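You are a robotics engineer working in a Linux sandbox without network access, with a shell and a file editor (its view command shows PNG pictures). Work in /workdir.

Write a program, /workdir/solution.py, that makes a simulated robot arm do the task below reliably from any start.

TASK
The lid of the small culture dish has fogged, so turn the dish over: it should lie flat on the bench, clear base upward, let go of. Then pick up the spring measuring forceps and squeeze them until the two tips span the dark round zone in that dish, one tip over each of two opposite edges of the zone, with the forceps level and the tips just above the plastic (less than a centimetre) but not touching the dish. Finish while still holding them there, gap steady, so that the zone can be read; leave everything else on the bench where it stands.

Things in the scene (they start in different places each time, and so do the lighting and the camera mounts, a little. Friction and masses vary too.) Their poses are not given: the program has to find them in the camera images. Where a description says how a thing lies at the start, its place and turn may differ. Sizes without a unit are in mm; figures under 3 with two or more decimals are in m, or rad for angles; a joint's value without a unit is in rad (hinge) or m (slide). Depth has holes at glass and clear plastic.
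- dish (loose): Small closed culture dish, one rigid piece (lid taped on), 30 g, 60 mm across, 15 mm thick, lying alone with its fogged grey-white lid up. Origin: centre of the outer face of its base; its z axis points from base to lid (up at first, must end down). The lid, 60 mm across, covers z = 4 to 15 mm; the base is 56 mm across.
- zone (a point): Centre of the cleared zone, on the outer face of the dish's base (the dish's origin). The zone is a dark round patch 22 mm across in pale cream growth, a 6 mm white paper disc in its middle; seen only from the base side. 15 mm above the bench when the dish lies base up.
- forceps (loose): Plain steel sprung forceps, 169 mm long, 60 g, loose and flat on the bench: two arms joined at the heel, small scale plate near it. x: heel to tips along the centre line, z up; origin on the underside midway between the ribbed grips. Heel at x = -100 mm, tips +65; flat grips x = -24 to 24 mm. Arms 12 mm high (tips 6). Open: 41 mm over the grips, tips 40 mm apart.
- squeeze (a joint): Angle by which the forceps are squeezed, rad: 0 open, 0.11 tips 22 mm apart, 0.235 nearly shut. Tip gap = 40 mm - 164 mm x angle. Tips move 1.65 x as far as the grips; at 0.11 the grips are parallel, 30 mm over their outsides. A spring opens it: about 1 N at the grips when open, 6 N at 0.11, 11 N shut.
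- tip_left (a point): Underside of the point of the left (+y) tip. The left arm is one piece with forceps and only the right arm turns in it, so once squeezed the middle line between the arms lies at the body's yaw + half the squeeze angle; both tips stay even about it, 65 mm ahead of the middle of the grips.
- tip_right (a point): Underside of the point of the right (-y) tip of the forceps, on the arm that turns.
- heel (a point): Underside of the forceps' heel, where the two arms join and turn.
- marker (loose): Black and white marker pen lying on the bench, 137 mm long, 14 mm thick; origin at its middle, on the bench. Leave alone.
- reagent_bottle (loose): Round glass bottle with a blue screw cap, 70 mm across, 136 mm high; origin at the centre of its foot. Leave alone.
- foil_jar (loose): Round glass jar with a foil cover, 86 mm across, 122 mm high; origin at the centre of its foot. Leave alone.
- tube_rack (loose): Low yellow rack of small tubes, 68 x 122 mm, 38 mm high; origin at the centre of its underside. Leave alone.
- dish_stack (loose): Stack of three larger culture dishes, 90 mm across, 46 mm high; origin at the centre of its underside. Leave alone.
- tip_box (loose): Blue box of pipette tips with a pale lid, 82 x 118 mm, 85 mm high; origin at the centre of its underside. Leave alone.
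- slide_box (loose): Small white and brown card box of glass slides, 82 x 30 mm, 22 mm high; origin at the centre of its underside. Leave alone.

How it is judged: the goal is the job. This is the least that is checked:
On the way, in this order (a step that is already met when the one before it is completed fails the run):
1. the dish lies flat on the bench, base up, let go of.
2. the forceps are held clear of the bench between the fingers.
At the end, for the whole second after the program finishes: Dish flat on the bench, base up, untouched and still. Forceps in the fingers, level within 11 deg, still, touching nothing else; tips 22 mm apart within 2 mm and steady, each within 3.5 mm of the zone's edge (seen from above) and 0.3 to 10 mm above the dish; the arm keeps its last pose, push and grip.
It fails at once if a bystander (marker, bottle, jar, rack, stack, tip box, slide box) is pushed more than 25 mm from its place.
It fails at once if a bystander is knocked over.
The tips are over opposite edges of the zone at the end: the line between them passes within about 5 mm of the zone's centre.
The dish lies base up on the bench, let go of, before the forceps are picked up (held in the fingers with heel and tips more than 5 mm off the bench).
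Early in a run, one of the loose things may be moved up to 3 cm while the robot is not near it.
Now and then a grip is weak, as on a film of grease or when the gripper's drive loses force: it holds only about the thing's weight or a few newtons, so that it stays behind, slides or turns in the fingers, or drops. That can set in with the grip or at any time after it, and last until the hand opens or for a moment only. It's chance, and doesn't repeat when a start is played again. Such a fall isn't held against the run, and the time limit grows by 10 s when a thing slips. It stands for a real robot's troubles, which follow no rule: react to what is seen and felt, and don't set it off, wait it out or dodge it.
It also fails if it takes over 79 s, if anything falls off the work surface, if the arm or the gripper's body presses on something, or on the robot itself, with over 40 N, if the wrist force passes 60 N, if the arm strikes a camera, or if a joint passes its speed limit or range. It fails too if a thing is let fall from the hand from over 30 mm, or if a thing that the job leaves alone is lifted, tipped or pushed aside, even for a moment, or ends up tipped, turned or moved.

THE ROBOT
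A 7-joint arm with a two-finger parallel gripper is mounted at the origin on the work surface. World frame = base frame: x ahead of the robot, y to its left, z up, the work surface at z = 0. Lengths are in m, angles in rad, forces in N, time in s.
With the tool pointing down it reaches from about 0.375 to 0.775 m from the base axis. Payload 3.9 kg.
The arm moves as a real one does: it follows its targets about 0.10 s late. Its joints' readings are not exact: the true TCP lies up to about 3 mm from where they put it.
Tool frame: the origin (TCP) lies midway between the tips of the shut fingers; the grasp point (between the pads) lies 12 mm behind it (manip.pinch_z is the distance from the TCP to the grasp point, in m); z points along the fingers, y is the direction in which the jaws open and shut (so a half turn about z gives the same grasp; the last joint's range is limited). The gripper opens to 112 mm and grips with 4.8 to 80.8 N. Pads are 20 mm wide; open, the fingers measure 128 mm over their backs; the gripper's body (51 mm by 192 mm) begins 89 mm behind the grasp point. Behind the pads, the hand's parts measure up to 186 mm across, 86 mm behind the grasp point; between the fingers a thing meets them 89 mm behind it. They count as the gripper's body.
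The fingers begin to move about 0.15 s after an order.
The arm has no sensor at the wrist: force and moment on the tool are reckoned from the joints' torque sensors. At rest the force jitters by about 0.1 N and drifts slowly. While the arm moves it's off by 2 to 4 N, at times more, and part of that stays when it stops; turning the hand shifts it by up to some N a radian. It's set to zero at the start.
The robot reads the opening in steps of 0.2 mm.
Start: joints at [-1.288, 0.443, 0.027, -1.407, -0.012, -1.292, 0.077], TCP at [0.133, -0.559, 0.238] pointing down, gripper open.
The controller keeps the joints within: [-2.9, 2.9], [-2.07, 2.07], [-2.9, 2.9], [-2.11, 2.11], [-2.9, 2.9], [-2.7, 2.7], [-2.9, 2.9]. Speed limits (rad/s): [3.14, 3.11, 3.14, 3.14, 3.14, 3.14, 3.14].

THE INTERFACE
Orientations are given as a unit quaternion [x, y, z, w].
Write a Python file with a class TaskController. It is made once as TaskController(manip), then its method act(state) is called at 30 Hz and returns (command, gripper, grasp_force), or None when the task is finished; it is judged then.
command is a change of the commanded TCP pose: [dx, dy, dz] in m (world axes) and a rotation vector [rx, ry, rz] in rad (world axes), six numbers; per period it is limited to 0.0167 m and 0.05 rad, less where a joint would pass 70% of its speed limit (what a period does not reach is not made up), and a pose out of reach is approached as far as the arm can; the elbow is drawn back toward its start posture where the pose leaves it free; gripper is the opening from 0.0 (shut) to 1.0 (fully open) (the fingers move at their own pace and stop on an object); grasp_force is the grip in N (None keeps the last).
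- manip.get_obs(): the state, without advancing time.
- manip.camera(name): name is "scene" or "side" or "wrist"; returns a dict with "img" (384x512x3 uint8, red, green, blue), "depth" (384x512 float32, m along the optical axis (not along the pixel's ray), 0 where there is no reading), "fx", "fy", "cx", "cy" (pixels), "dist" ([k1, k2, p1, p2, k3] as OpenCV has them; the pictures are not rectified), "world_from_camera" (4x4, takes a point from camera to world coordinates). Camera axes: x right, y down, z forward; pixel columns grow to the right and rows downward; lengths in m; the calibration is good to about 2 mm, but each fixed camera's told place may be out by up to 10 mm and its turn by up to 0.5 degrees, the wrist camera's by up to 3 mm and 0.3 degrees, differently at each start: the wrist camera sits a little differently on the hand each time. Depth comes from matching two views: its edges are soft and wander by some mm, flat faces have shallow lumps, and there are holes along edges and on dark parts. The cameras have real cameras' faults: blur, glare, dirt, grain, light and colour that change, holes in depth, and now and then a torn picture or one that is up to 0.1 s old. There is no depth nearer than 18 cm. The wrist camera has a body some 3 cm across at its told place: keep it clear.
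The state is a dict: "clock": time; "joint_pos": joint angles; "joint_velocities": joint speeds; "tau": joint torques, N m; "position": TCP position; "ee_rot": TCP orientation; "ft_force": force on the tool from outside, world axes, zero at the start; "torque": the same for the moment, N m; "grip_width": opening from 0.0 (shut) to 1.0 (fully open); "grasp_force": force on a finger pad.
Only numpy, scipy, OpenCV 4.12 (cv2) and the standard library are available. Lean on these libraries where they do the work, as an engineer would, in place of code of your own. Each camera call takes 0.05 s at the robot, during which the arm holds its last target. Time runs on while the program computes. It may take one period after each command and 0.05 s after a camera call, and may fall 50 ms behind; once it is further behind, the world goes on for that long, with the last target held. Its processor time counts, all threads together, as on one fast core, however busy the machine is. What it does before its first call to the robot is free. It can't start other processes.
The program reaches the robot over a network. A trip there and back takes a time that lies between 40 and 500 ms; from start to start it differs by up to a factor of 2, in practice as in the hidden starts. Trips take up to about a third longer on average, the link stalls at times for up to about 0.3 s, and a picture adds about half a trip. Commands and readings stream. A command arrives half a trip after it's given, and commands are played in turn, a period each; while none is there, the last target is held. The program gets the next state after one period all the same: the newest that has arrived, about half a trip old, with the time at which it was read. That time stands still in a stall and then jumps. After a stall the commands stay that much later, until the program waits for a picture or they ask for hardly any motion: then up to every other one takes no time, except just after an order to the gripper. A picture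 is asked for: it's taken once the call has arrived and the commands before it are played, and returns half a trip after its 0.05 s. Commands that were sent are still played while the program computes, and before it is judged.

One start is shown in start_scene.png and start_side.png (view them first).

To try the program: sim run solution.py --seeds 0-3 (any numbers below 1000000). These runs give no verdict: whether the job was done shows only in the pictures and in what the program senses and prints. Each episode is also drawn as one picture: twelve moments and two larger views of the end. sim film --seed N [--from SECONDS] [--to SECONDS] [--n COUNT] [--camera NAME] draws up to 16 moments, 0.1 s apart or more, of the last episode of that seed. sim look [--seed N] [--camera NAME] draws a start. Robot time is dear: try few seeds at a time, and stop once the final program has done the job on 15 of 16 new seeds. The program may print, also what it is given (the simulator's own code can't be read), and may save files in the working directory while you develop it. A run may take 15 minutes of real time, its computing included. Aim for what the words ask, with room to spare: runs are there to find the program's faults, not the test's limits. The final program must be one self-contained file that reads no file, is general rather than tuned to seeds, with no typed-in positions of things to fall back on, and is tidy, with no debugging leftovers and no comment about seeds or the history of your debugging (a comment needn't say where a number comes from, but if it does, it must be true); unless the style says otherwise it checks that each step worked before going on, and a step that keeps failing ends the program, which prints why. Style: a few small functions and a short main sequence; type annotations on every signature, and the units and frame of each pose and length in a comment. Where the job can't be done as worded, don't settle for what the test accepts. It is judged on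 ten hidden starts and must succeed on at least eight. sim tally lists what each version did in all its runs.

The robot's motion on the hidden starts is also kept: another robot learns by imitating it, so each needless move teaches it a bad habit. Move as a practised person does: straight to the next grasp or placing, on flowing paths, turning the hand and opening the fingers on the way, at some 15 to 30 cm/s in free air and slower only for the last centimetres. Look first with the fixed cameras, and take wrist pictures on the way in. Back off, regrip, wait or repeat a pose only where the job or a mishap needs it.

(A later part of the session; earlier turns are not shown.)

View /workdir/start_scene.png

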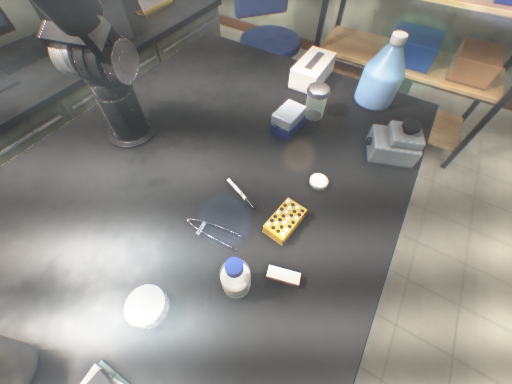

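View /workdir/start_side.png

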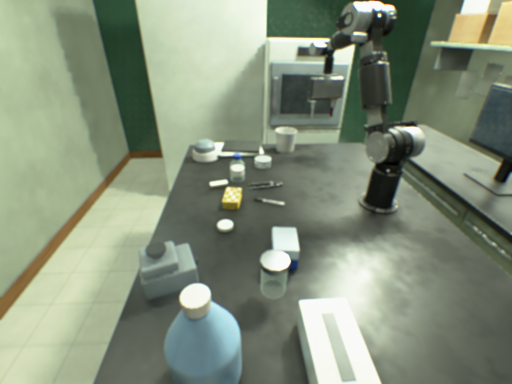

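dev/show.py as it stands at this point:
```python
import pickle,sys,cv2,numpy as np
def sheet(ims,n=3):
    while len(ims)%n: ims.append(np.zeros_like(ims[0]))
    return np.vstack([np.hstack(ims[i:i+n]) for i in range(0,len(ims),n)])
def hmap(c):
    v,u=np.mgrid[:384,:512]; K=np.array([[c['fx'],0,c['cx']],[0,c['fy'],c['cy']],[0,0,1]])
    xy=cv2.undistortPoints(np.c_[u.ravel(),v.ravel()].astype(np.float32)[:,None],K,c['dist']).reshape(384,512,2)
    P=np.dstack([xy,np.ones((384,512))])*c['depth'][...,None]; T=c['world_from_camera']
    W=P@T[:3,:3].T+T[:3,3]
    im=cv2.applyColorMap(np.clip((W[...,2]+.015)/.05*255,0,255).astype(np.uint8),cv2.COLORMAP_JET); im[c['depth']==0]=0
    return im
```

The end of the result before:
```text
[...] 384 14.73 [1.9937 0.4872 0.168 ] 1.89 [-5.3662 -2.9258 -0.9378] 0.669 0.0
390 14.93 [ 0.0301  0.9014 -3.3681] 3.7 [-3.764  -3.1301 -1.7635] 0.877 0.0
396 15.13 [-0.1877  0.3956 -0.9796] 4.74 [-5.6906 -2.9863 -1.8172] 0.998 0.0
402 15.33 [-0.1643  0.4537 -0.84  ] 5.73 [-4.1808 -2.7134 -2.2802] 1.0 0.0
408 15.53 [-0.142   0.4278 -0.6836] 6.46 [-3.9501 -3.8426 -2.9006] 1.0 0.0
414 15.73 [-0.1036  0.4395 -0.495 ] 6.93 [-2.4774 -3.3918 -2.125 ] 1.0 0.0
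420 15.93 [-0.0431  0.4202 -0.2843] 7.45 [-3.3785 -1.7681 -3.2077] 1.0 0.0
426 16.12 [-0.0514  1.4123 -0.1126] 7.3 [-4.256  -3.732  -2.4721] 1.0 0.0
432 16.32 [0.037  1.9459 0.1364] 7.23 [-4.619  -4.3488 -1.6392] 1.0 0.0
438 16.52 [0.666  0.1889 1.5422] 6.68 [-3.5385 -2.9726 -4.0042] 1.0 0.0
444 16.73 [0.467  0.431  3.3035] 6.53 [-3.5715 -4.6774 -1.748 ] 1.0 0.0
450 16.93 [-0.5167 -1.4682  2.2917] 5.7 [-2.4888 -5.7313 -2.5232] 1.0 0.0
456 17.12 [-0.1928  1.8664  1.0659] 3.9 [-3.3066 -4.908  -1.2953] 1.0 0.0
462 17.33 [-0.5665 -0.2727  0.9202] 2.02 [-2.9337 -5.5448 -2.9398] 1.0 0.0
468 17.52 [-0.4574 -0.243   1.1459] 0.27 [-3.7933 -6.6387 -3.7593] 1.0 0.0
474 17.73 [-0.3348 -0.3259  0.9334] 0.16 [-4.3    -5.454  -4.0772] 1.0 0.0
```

```bash
cd /workdir; cat > dev/snap.py <<'E'
import pickle,time
class TaskController:
    def __init__(s,m): s.m=m
    def act(s,st):
        p={n:s.m.camera(n) for n in('scene','side','wrist')}
        pickle.dump(p,open(f'/workdir/data/snap_{time.time_ns()}.pkl','wb')); print(s.m.get_obs()['clock'])
E
time sim run dev/snap.py --seeds 1-12 | grep -v drawn | grep -v peaks | paste - - -; cat > dev/lag.py <<'E'
import pickle,glob,numpy as np
from scipy.spatial.transform import Rotation as R
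np.set_printoptions(precision=2,suppress=True,linewidth=160)
log,pics=pickle.load(open(glob.glob('data/probe*')[0],'rb'))
for k in range(318,376,2):
    s,c,p,q=log[k];print(k,round(s['clock'],2),(s['position']-p)*1000,s['joint_pos'],s['joint_velocities'])
E
python3 dev/lag.py
```

```text
seed 1: ran (1.69 s)	  printed:	    0.3667
seed 2: ran (1.79 s)	  printed:	    0.4667
seed 3: ran (1.66 s)	  printed:	    0.3417
seed 4: ran (1.81 s)	  printed:	    0.4667
seed 5: ran (1.92 s)	  printed:	    0.6
seed 6: ran (1.72 s)	  printed:	    0.4
seed 7: ran (1.72 s)	  printed:	    0.3917
seed 8: ran (1.69 s)	  printed:	    0.3667
seed 9: ran (1.79 s)	  printed:	    0.45
seed 10: ran (1.79 s)	  printed:	    0.4583
seed 11: ran (1.79 s)	  printed:	    0.45
seed 12: ran (1.67 s)	  printed:	    0.35
12 run		
318 12.12 [0.24 0.61 1.65] [-0.13  0.35  0.16 -1.42  0.09 -1.38  0.02] [ 0.62 -0.06 -0.11 -0.08 -0.83  0.1   0.67]
320 12.18 [0.25 0.69 1.71] [-0.09  0.35  0.15 -1.42  0.04 -1.37  0.06] [ 0.63 -0.04 -0.11 -0.08 -0.84  0.07  0.69]
322 12.24 [0.25 0.75 1.8 ] [-0.05  0.35  0.14 -1.43 -0.01 -1.37  0.11] [ 0.64 -0.   -0.11 -0.08 -0.85  0.03  0.7 ]
324 12.32 [0.26 0.9  2.35] [-0.    0.35  0.13 -1.43 -0.08 -1.37  0.16] [ 0.64  0.   -0.12 -0.08 -0.84  0.    0.7 ]
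326 12.38 [0.89 1.11 4.15] [ 0.04  0.35  0.13 -1.44 -0.13 -1.37  0.21] [ 0.63 -0.   -0.12 -0.08 -0.83 -0.    0.69]
328 12.45 [2.33 1.56 6.18] [ 0.08  0.35  0.12 -1.44 -0.19 -1.37  0.26] [ 0.62  0.06 -0.12 -0.07 -0.81 -0.05  0.68]
330 12.52 [2.55 1.85 6.92] [ 0.12  0.36  0.11 -1.45 -0.24 -1.37  0.3 ] [ 0.6   0.12 -0.13 -0.07 -0.78 -0.12  0.66]
332 12.58 [2.45 2.04 6.95] [ 0.16  0.36  0.1  -1.45 -0.29 -1.38  0.34] [ 0.58  0.15 -0.13 -0.07 -0.75 -0.15  0.63]
334 12.65 [2.44 2.19 6.79] [ 0.2   0.38  0.09 -1.46 -0.34 -1.39  0.38] [ 0.56  0.18 -0.14 -0.06 -0.71 -0.17  0.6 ]
336 12.71 [2.44 2.37 6.54] [ 0.23  0.39  0.08 -1.46 -0.38 -1.4   0.42] [ 0.53  0.2  -0.14 -0.05 -0.67 -0.19  0.56]
338 12.78 [2.42 2.5  6.31] [ 0.27  0.4   0.07 -1.46 -0.43 -1.42  0.46] [ 0.5   0.22 -0.15 -0.05 -0.62 -0.21  0.52]
340 12.85 [2.42 2.64 6.08] [ 0.3   0.42  0.06 -1.47 -0.47 -1.43  0.49] [ 0.47  0.23 -0.15 -0.04 -0.57 -0.21  0.48]
342 12.92 [2.44 2.75 5.86] [ 0.33  0.43  0.05 -1.47 -0.5  -1.45  0.52] [ 0.44  0.24 -0.15 -0.03 -0.52 -0.22  0.44]
344 12.98 [2.4  2.86 5.57] [ 0.36  0.45  0.04 -1.47 -0.54 -1.46  0.55] [ 0.41  0.25 -0.15 -0.03 -0.48 -0.22  0.4 ]
346 13.05 [2.39 2.91 5.35] [ 0.39  0.47  0.03 -1.47 -0.57 -1.47  0.58] [ 0.38  0.25 -0.15 -0.02 -0.43 -0.21  0.36]
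348 13.12 [2.38 3.02 5.1 ] [ 0.41  0.48  0.02 -1.47 -0.59 -1.49  0.6 ] [ 0.35  0.24 -0.15 -0.02 -0.39 -0.2   0.32]
350 13.18 [2.36 3.02 4.85] [ 0.43  0.5   0.01 -1.47 -0.62 -1.5   0.62] [ 0.31  0.24 -0.15 -0.01 -0.34 -0.19  0.28]
352 13.24 [2.34 3.05 4.66] [ 0.45  0.51  0.   -1.48 -0.64 -1.51  0.64] [ 0.29  0.23 -0.15 -0.01 -0.3  -0.17  0.25]
354 13.31 [2.07 2.8  4.46] [ 0.47  0.53 -0.01 -1.48 -0.66 -1.52  0.65] [ 0.26  0.23 -0.15 -0.   -0.26 -0.18  0.22]
356 13.38 [1.5  2.04 3.79] [ 0.48  0.54 -0.02 -1.48 -0.67 -1.54  0.66] [ 0.23  0.23 -0.15 -0.   -0.22 -0.16  0.18]
358 13.45 [1.03 1.25 2.61] [ 0.5   0.56 -0.03 -1.48 -0.69 -1.55  0.68] [ 0.19  0.21 -0.14  0.   -0.17 -0.13  0.14]
360 13.51 [0.72 0.79 1.74] [ 0.51  0.57 -0.04 -1.48 -0.7  -1.55  0.68] [ 0.17  0.18 -0.13  0.   -0.14 -0.1   0.11]
362 13.58 [0.33 0.4  0.83] [ 0.52  0.58 -0.05 -1.48 -0.71 -1.56  0.69] [ 0.13  0.14 -0.11 -0.   -0.09 -0.07  0.08]
364 13.65 [-0.03  0.09  0.36] [ 0.53  0.59 -0.05 -1.48 -0.71 -1.56  0.69] [ 0.11  0.1  -0.1   0.   -0.05 -0.04  0.04]
366 13.72 [-0.38 -0.19 -0.08] [ 0.54  0.6  -0.06 -1.48 -0.71 -1.56  0.7 ] [ 0.08  0.06 -0.09 -0.   -0.01 -0.01  0.01]
368 13.78 [-0.7  -0.6  -0.14] [ 0.54  0.6  -0.06 -1.48 -0.71 -1.56  0.7 ] [ 0.05  0.02 -0.08  0.    0.   -0.   -0.  ]
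370 13.85 [-0.98 -1.33  0.38] [ 0.54  0.6  -0.07 -1.48 -0.71 -1.56  0.7 ] [ 0.04  0.01 -0.07 -0.   -0.    0.   -0.  ]
372 13.91 [-1.09 -1.97  1.02] [ 0.55  0.6  -0.07 -1.48 -0.71 -1.56  0.7 ] [ 0.04  0.01 -0.07  0.02  0.   -0.   -0.04]
374 13.98 [-0.78 -2.32  1.96] [ 0.55  0.6  -0.08 -1.47 -0.71 -1.56  0.69] [ 0.04  0.01 -0.07  0.03  0.04  0.   -0.03]

real	0m10.481s
user	0m0.033s
sys	0m0.007s
```

```bash
cd /workdir; cat > dev/top.py <<'E'
import sys;sys.path.insert(0,'dev')
from show import *
import glob
def cloud(c):
    v,u=np.mgrid[:384,:512]; K=np.array([[c['fx'],0,c['cx']],[0,c['fy'],c['cy']],[0,0,1]])
    xy=cv2.undistortPoints(np.c_[u.ravel(),v.ravel()].astype(np.float32)[:,None],K,c['dist']).reshape(384,512,2)
    P=np.dstack([xy,np.ones((384,512))])*c['depth'][...,None]; T=c['world_from_camera']
    return P@T[:3,:3].T+T[:3,3]
if __name__=='__main__':
  ims=[];im2=[]
  for f in sorted(glob.glob('data/snap*')):
    p=pickle.load(open(f,'rb'));c=p['scene']
    ims.append(hmap(c))
    im=np.zeros((500,400,3),np.uint8)
    for c in (p['side'],p['scene']):
      W=cloud(c).reshape(-1,3);ok=(c['depth'].ravel()>0)&(W[:,2]>-.03)&(W[:,2]<.3);W=W[ok];col=c['img'].reshape(-1,3)[ok][:,::-1]
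      for i in np.argsort(W[:,2]):
        if c is p['side'] and W[i,2]<.02: continue
        x,y=int((W[i,0]-.1)*500),int((.5-W[i,1])*500)
        if 0<=x<400 and 0<=y<500: im[y:y+2,x:x+2]=col[i]
    for r in (.4,.5,.6,.7): cv2.circle(im,(-50,250),int(r*500),(0,90,0))
    im2.append(im)
  cv2.imwrite('m.png',sheet(ims,4));cv2.imwrite('m2.png',sheet(im2,4))
E
python3 dev/top.py
```

View /workdir/m.png

View /workdir/m2.png

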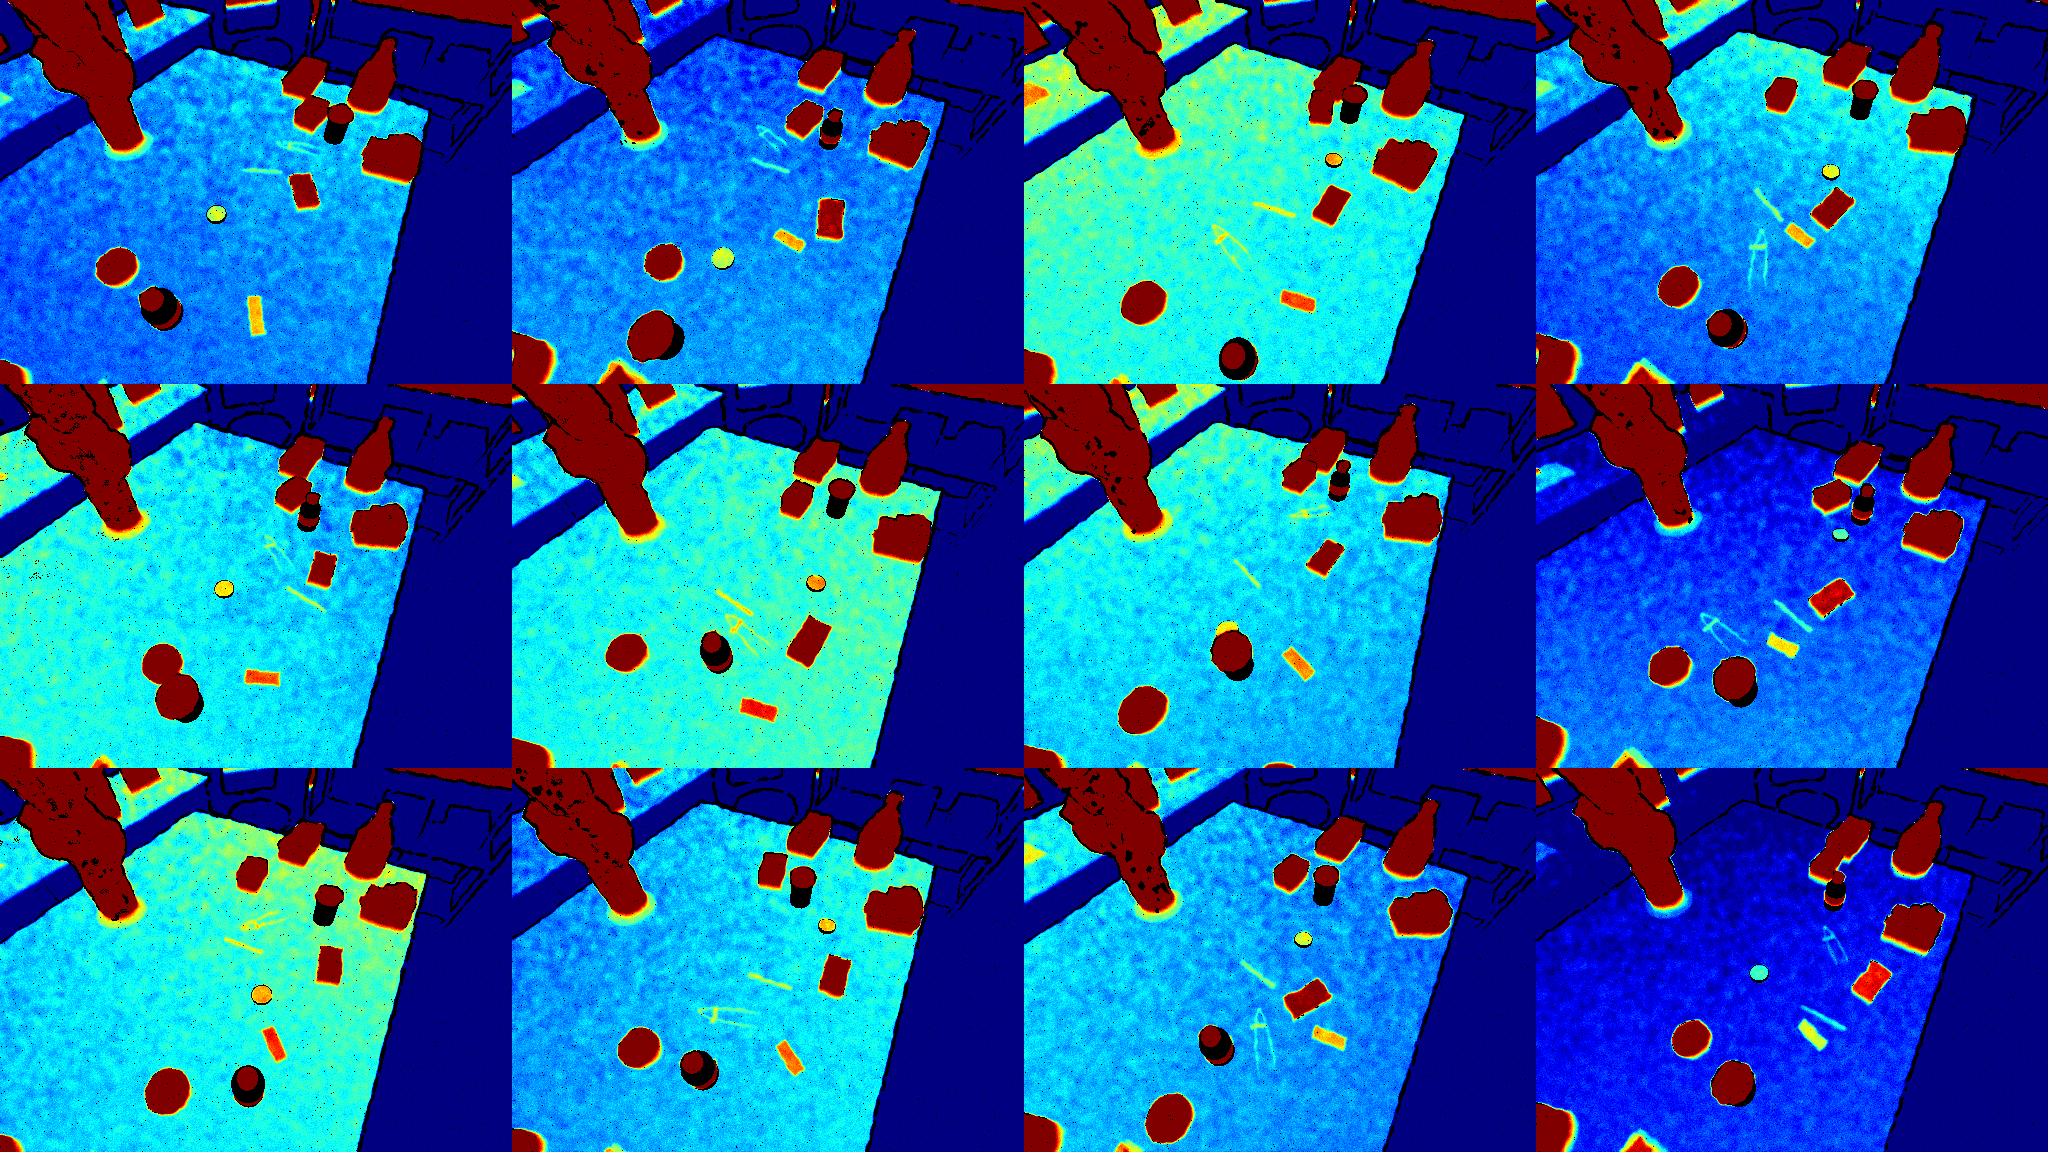

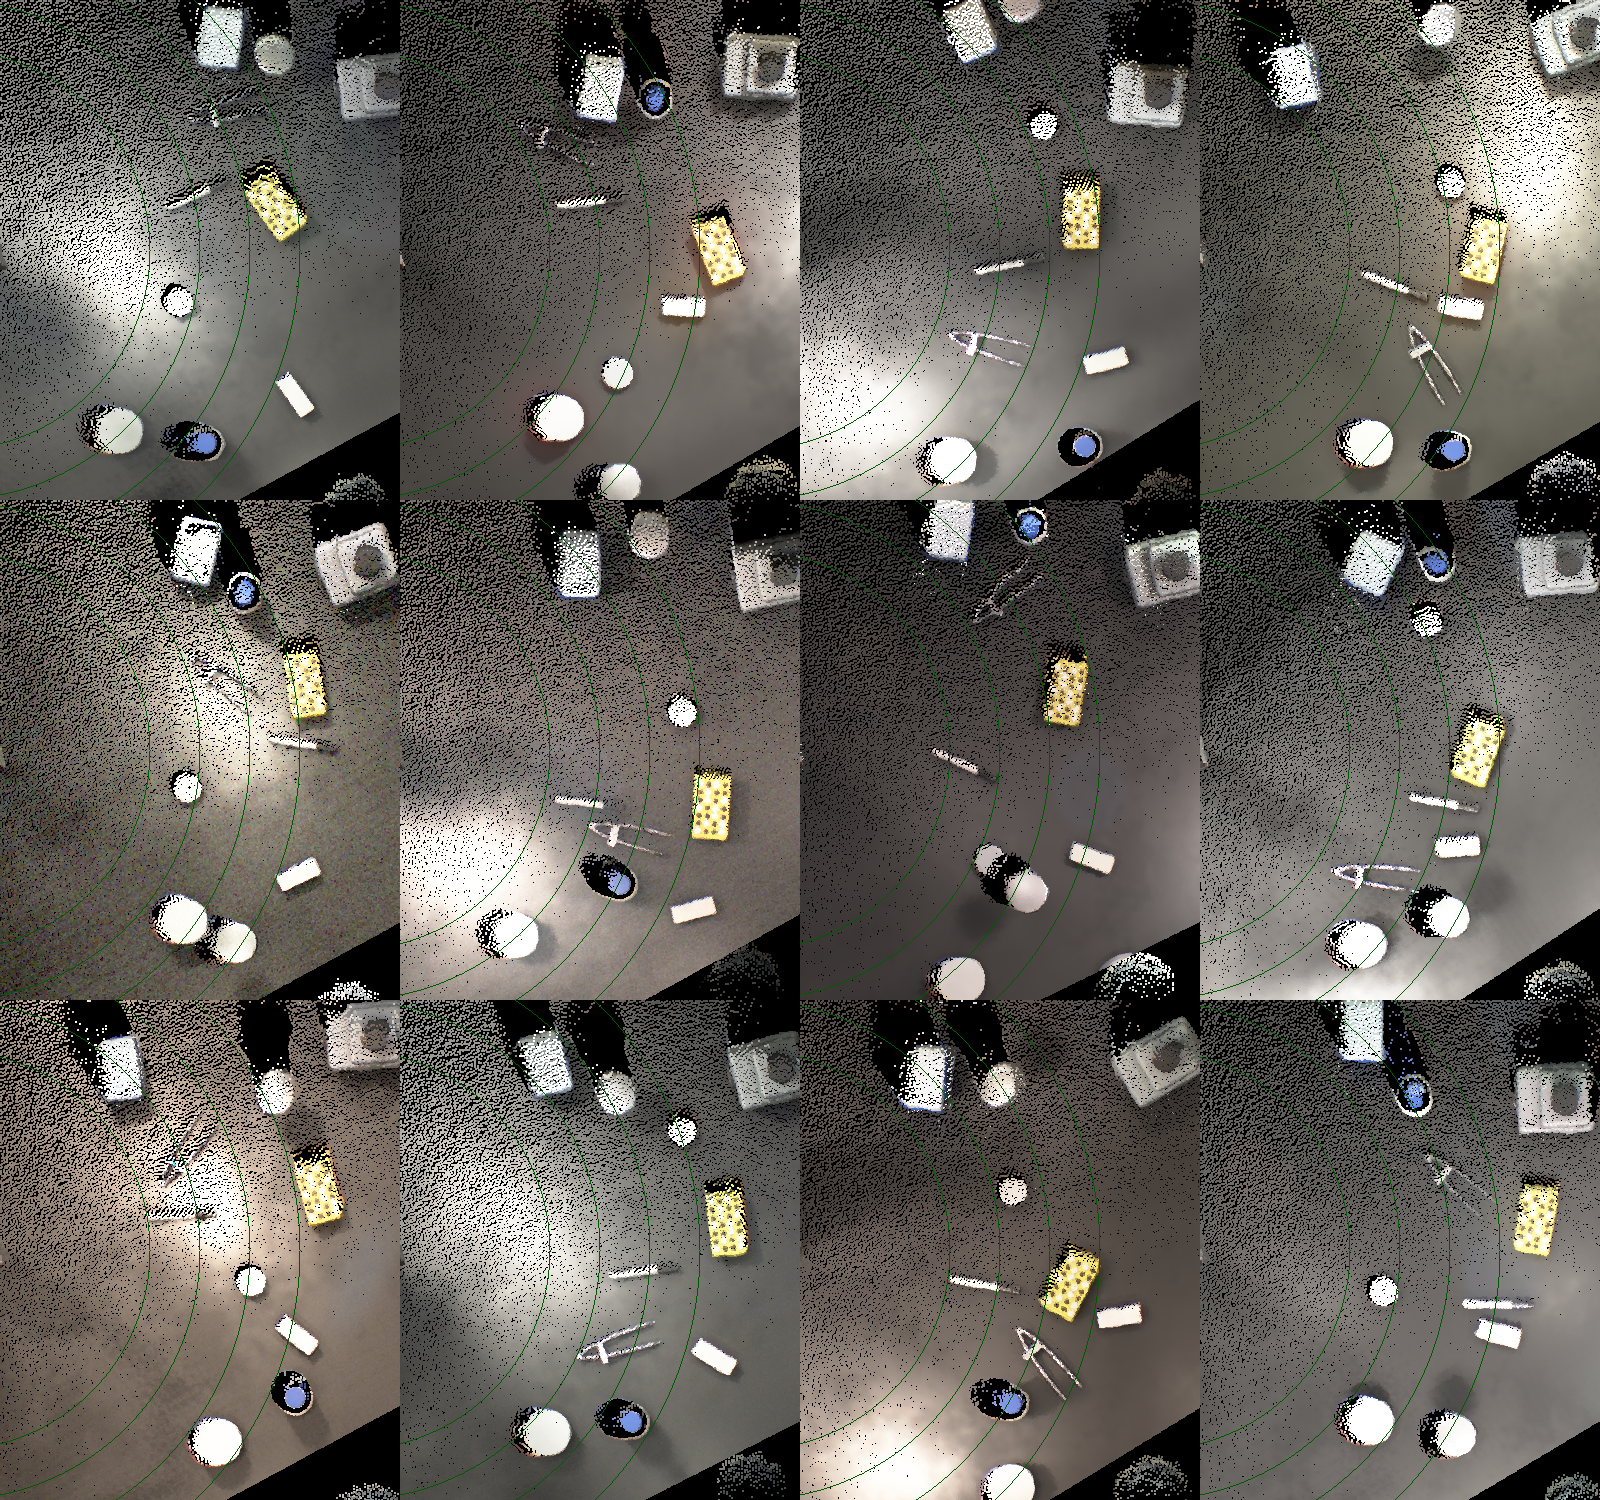

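```bash
cd /workdir; cat > dev/hand.py <<'E'
import sys;sys.path.insert(0,'dev')
from top import *
from scipy.spatial.transform import Rotation as R
log,pics=pickle.load(open(glob.glob('data/probe*')[0],'rb'))
im=np.zeros((1000,1400,3),np.uint8)
for z in range(0,500,50):
    cv2.line(im,(0,950-2*z),(1400,950-2*z),(50,50,50));cv2.putText(im,str(z),(0,950-2*z),0,.5,(255,255,255))
for c0 in (350,1050):
  for x in range(-150,151,50): cv2.line(im,(c0+2*x,0),(c0+2*x,1000),(50,50,50))
for k,(n,c,o) in enumerate(pics):
    W=cloud(c)[c['depth']>0];L=R.from_quat(o['ee_rot']).inv().apply(W-o['position'])
    L=L[(abs(L[:,0])<.15)&(abs(L[:,1])<.15)&(L[:,2]<.02)&(L[:,2]>-.47)]
    col={'wrist':(0,0,255),'scene':(0,255,0),'side':(255,200,0)}[n]
    for a,c0 in((0,350),(1,1050)):
        for p in L: cv2.circle(im,(int(c0+2000*p[a]),int(950+2000*p[2])),1,col,-1)
cv2.imwrite('m.png',im)
ims=[cv2.resize(pics[i][1]['img'][200:320,130:390,::-1],None,fx=3,fy=3,interpolation=cv2.INTER_CUBIC) for i in (2,6,7)]+[cv2.resize(pics[3][1]['img'][40:170,90:290,::-1],(780,507),interpolation=cv2.INTER_CUBIC)[:360]]
ims+=[cv2.resize(pics[4][1]['img'][30:200,350:460,::-1],(330,510),interpolation=cv2.INTER_CUBIC)]
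big=np.zeros((720,1890,3),np.uint8);big[:,:1560]=sheet(ims[:4],2);big[:510,1560:]=ims[4]
cv2.imwrite('m2.png',big)
E
python3 dev/hand.py
```

View /workdir/m.png

View /workdir/m2.png

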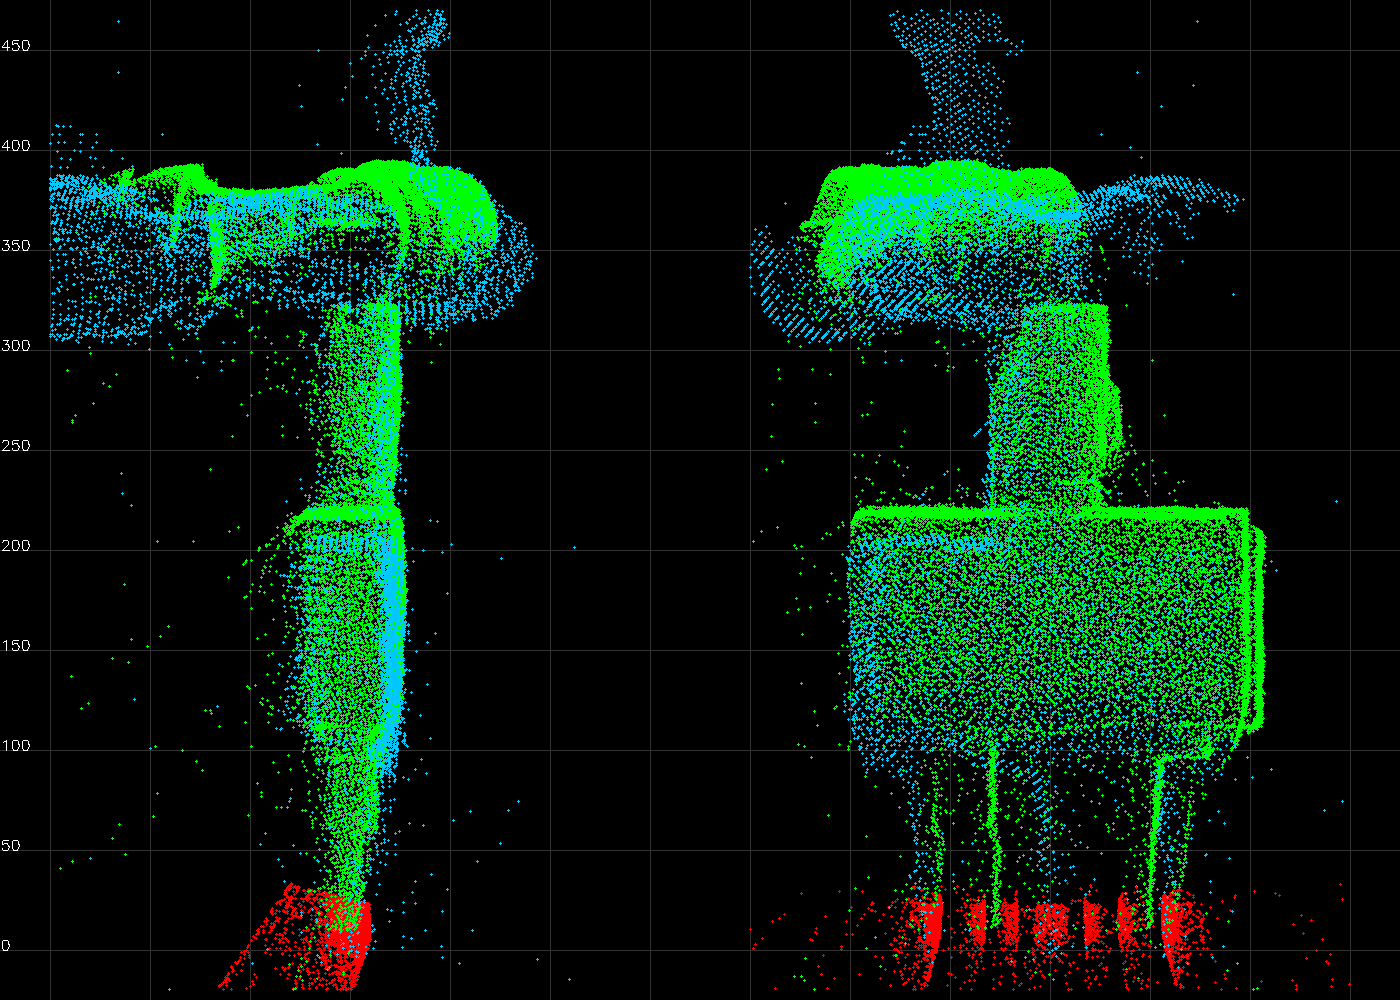

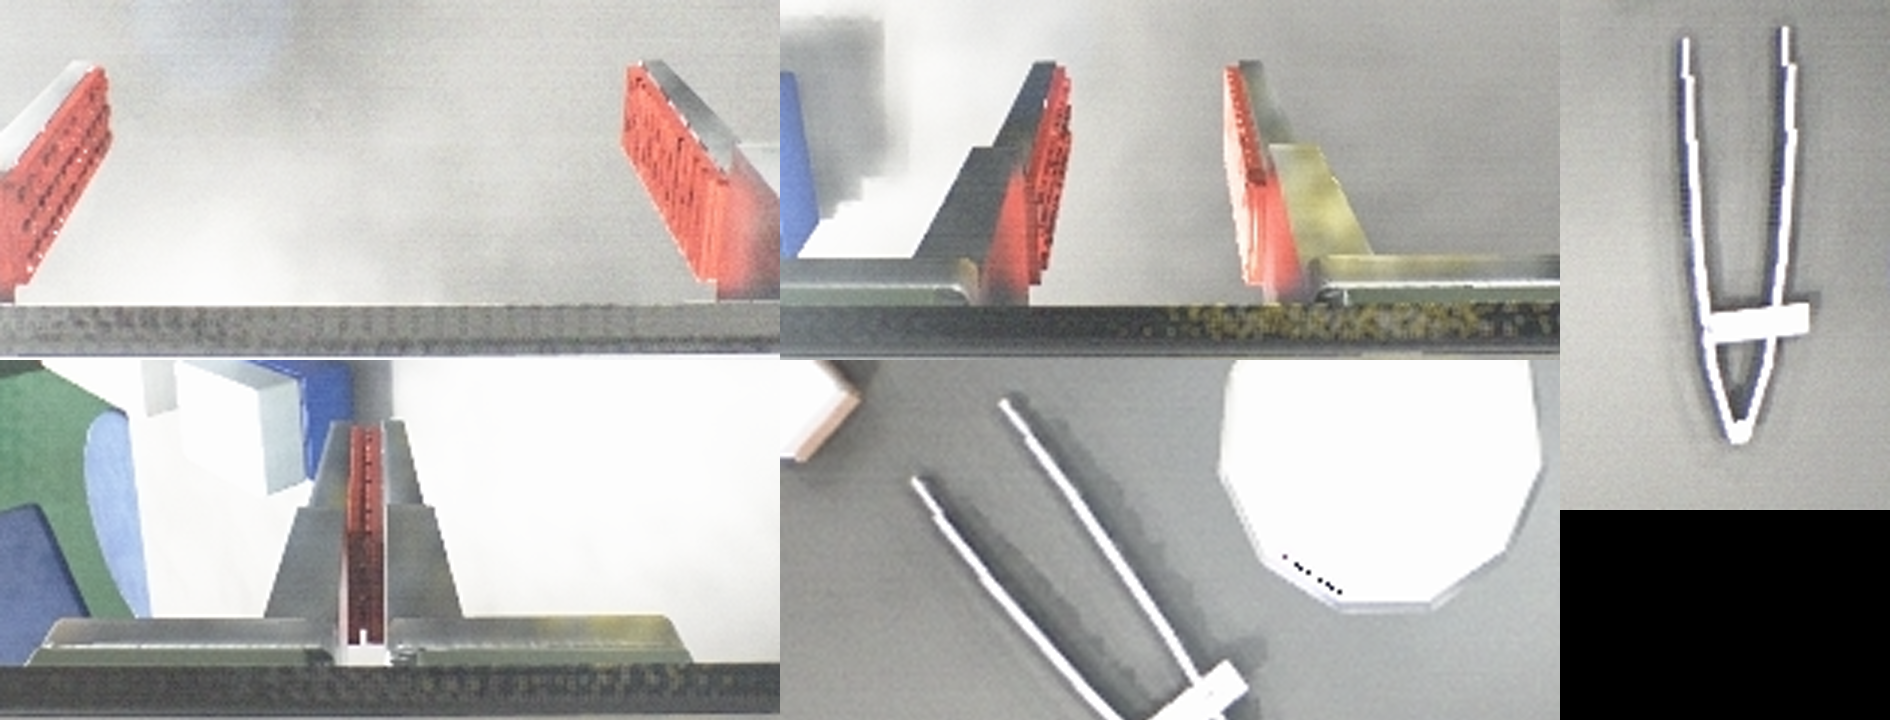

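```bash
cd /workdir; cat > dev/shape.py <<'E'
import sys;sys.path.insert(0,'dev')
from top import *
log,pics=pickle.load(open(glob.glob('data/probe*')[0],'rb'))
def proj(c,P):
    T=np.linalg.inv(c['world_from_camera']);K=np.array([[c['fx'],0,c['cx']],[0,c['fy'],c['cy']],[0,0,1]])
    return cv2.projectPoints(P.reshape(-1,3)@T[:3,:3].T+T[:3,3],np.zeros(3),np.zeros(3),K,c['dist'])[0].reshape(*P.shape[:-1],2).astype(np.float32)
c=pics[4][1];W=cloud(c)
def ray(u,v,z):
    p=W[v,u];o=c['world_from_camera'][:3,3];return o+(p-o)*(z-o[2])/(p[2]-o[2])
h=ray(410,176,.011);t=(ray(392,43,.005)+ray(425,40,.005))/2;print(h,t,np.linalg.norm(t-h))
d=(t-h)[:2]/np.linalg.norm((t-h)[:2]);n=np.array([-d[1],d[0]]);o=t[:2]-.065*d
out=[]
for k in (4,3):
  c=pics[k][1];W=cloud(c)
  y,x=np.mgrid[.05:-.05:400j,-.12:.08:800j];P=np.dstack([o+x[...,None]*d+y[...,None]*n,np.full(x.shape,.011)])
  m=proj(c,P);r=[]
  for im in (c['img'][...,::-1].copy(),hmap(c)):
    a=cv2.remap(im,m,None,cv2.INTER_CUBIC)
    for i in range(0,800,40): a[:,i]=a[:,i]//2
    for i in range(0,400,40): a[i]=a[i]//2
    r.append(a)
  out.append(np.hstack(r))
cv2.imwrite('m.png',np.vstack(out))
E
python3 dev/shape.py
```

View /workdir/m.png

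```text
[ 0.48388838 -0.20915902  0.011     ] [ 0.6498511  -0.19388908  0.005     ] 0.16677168728578098
```

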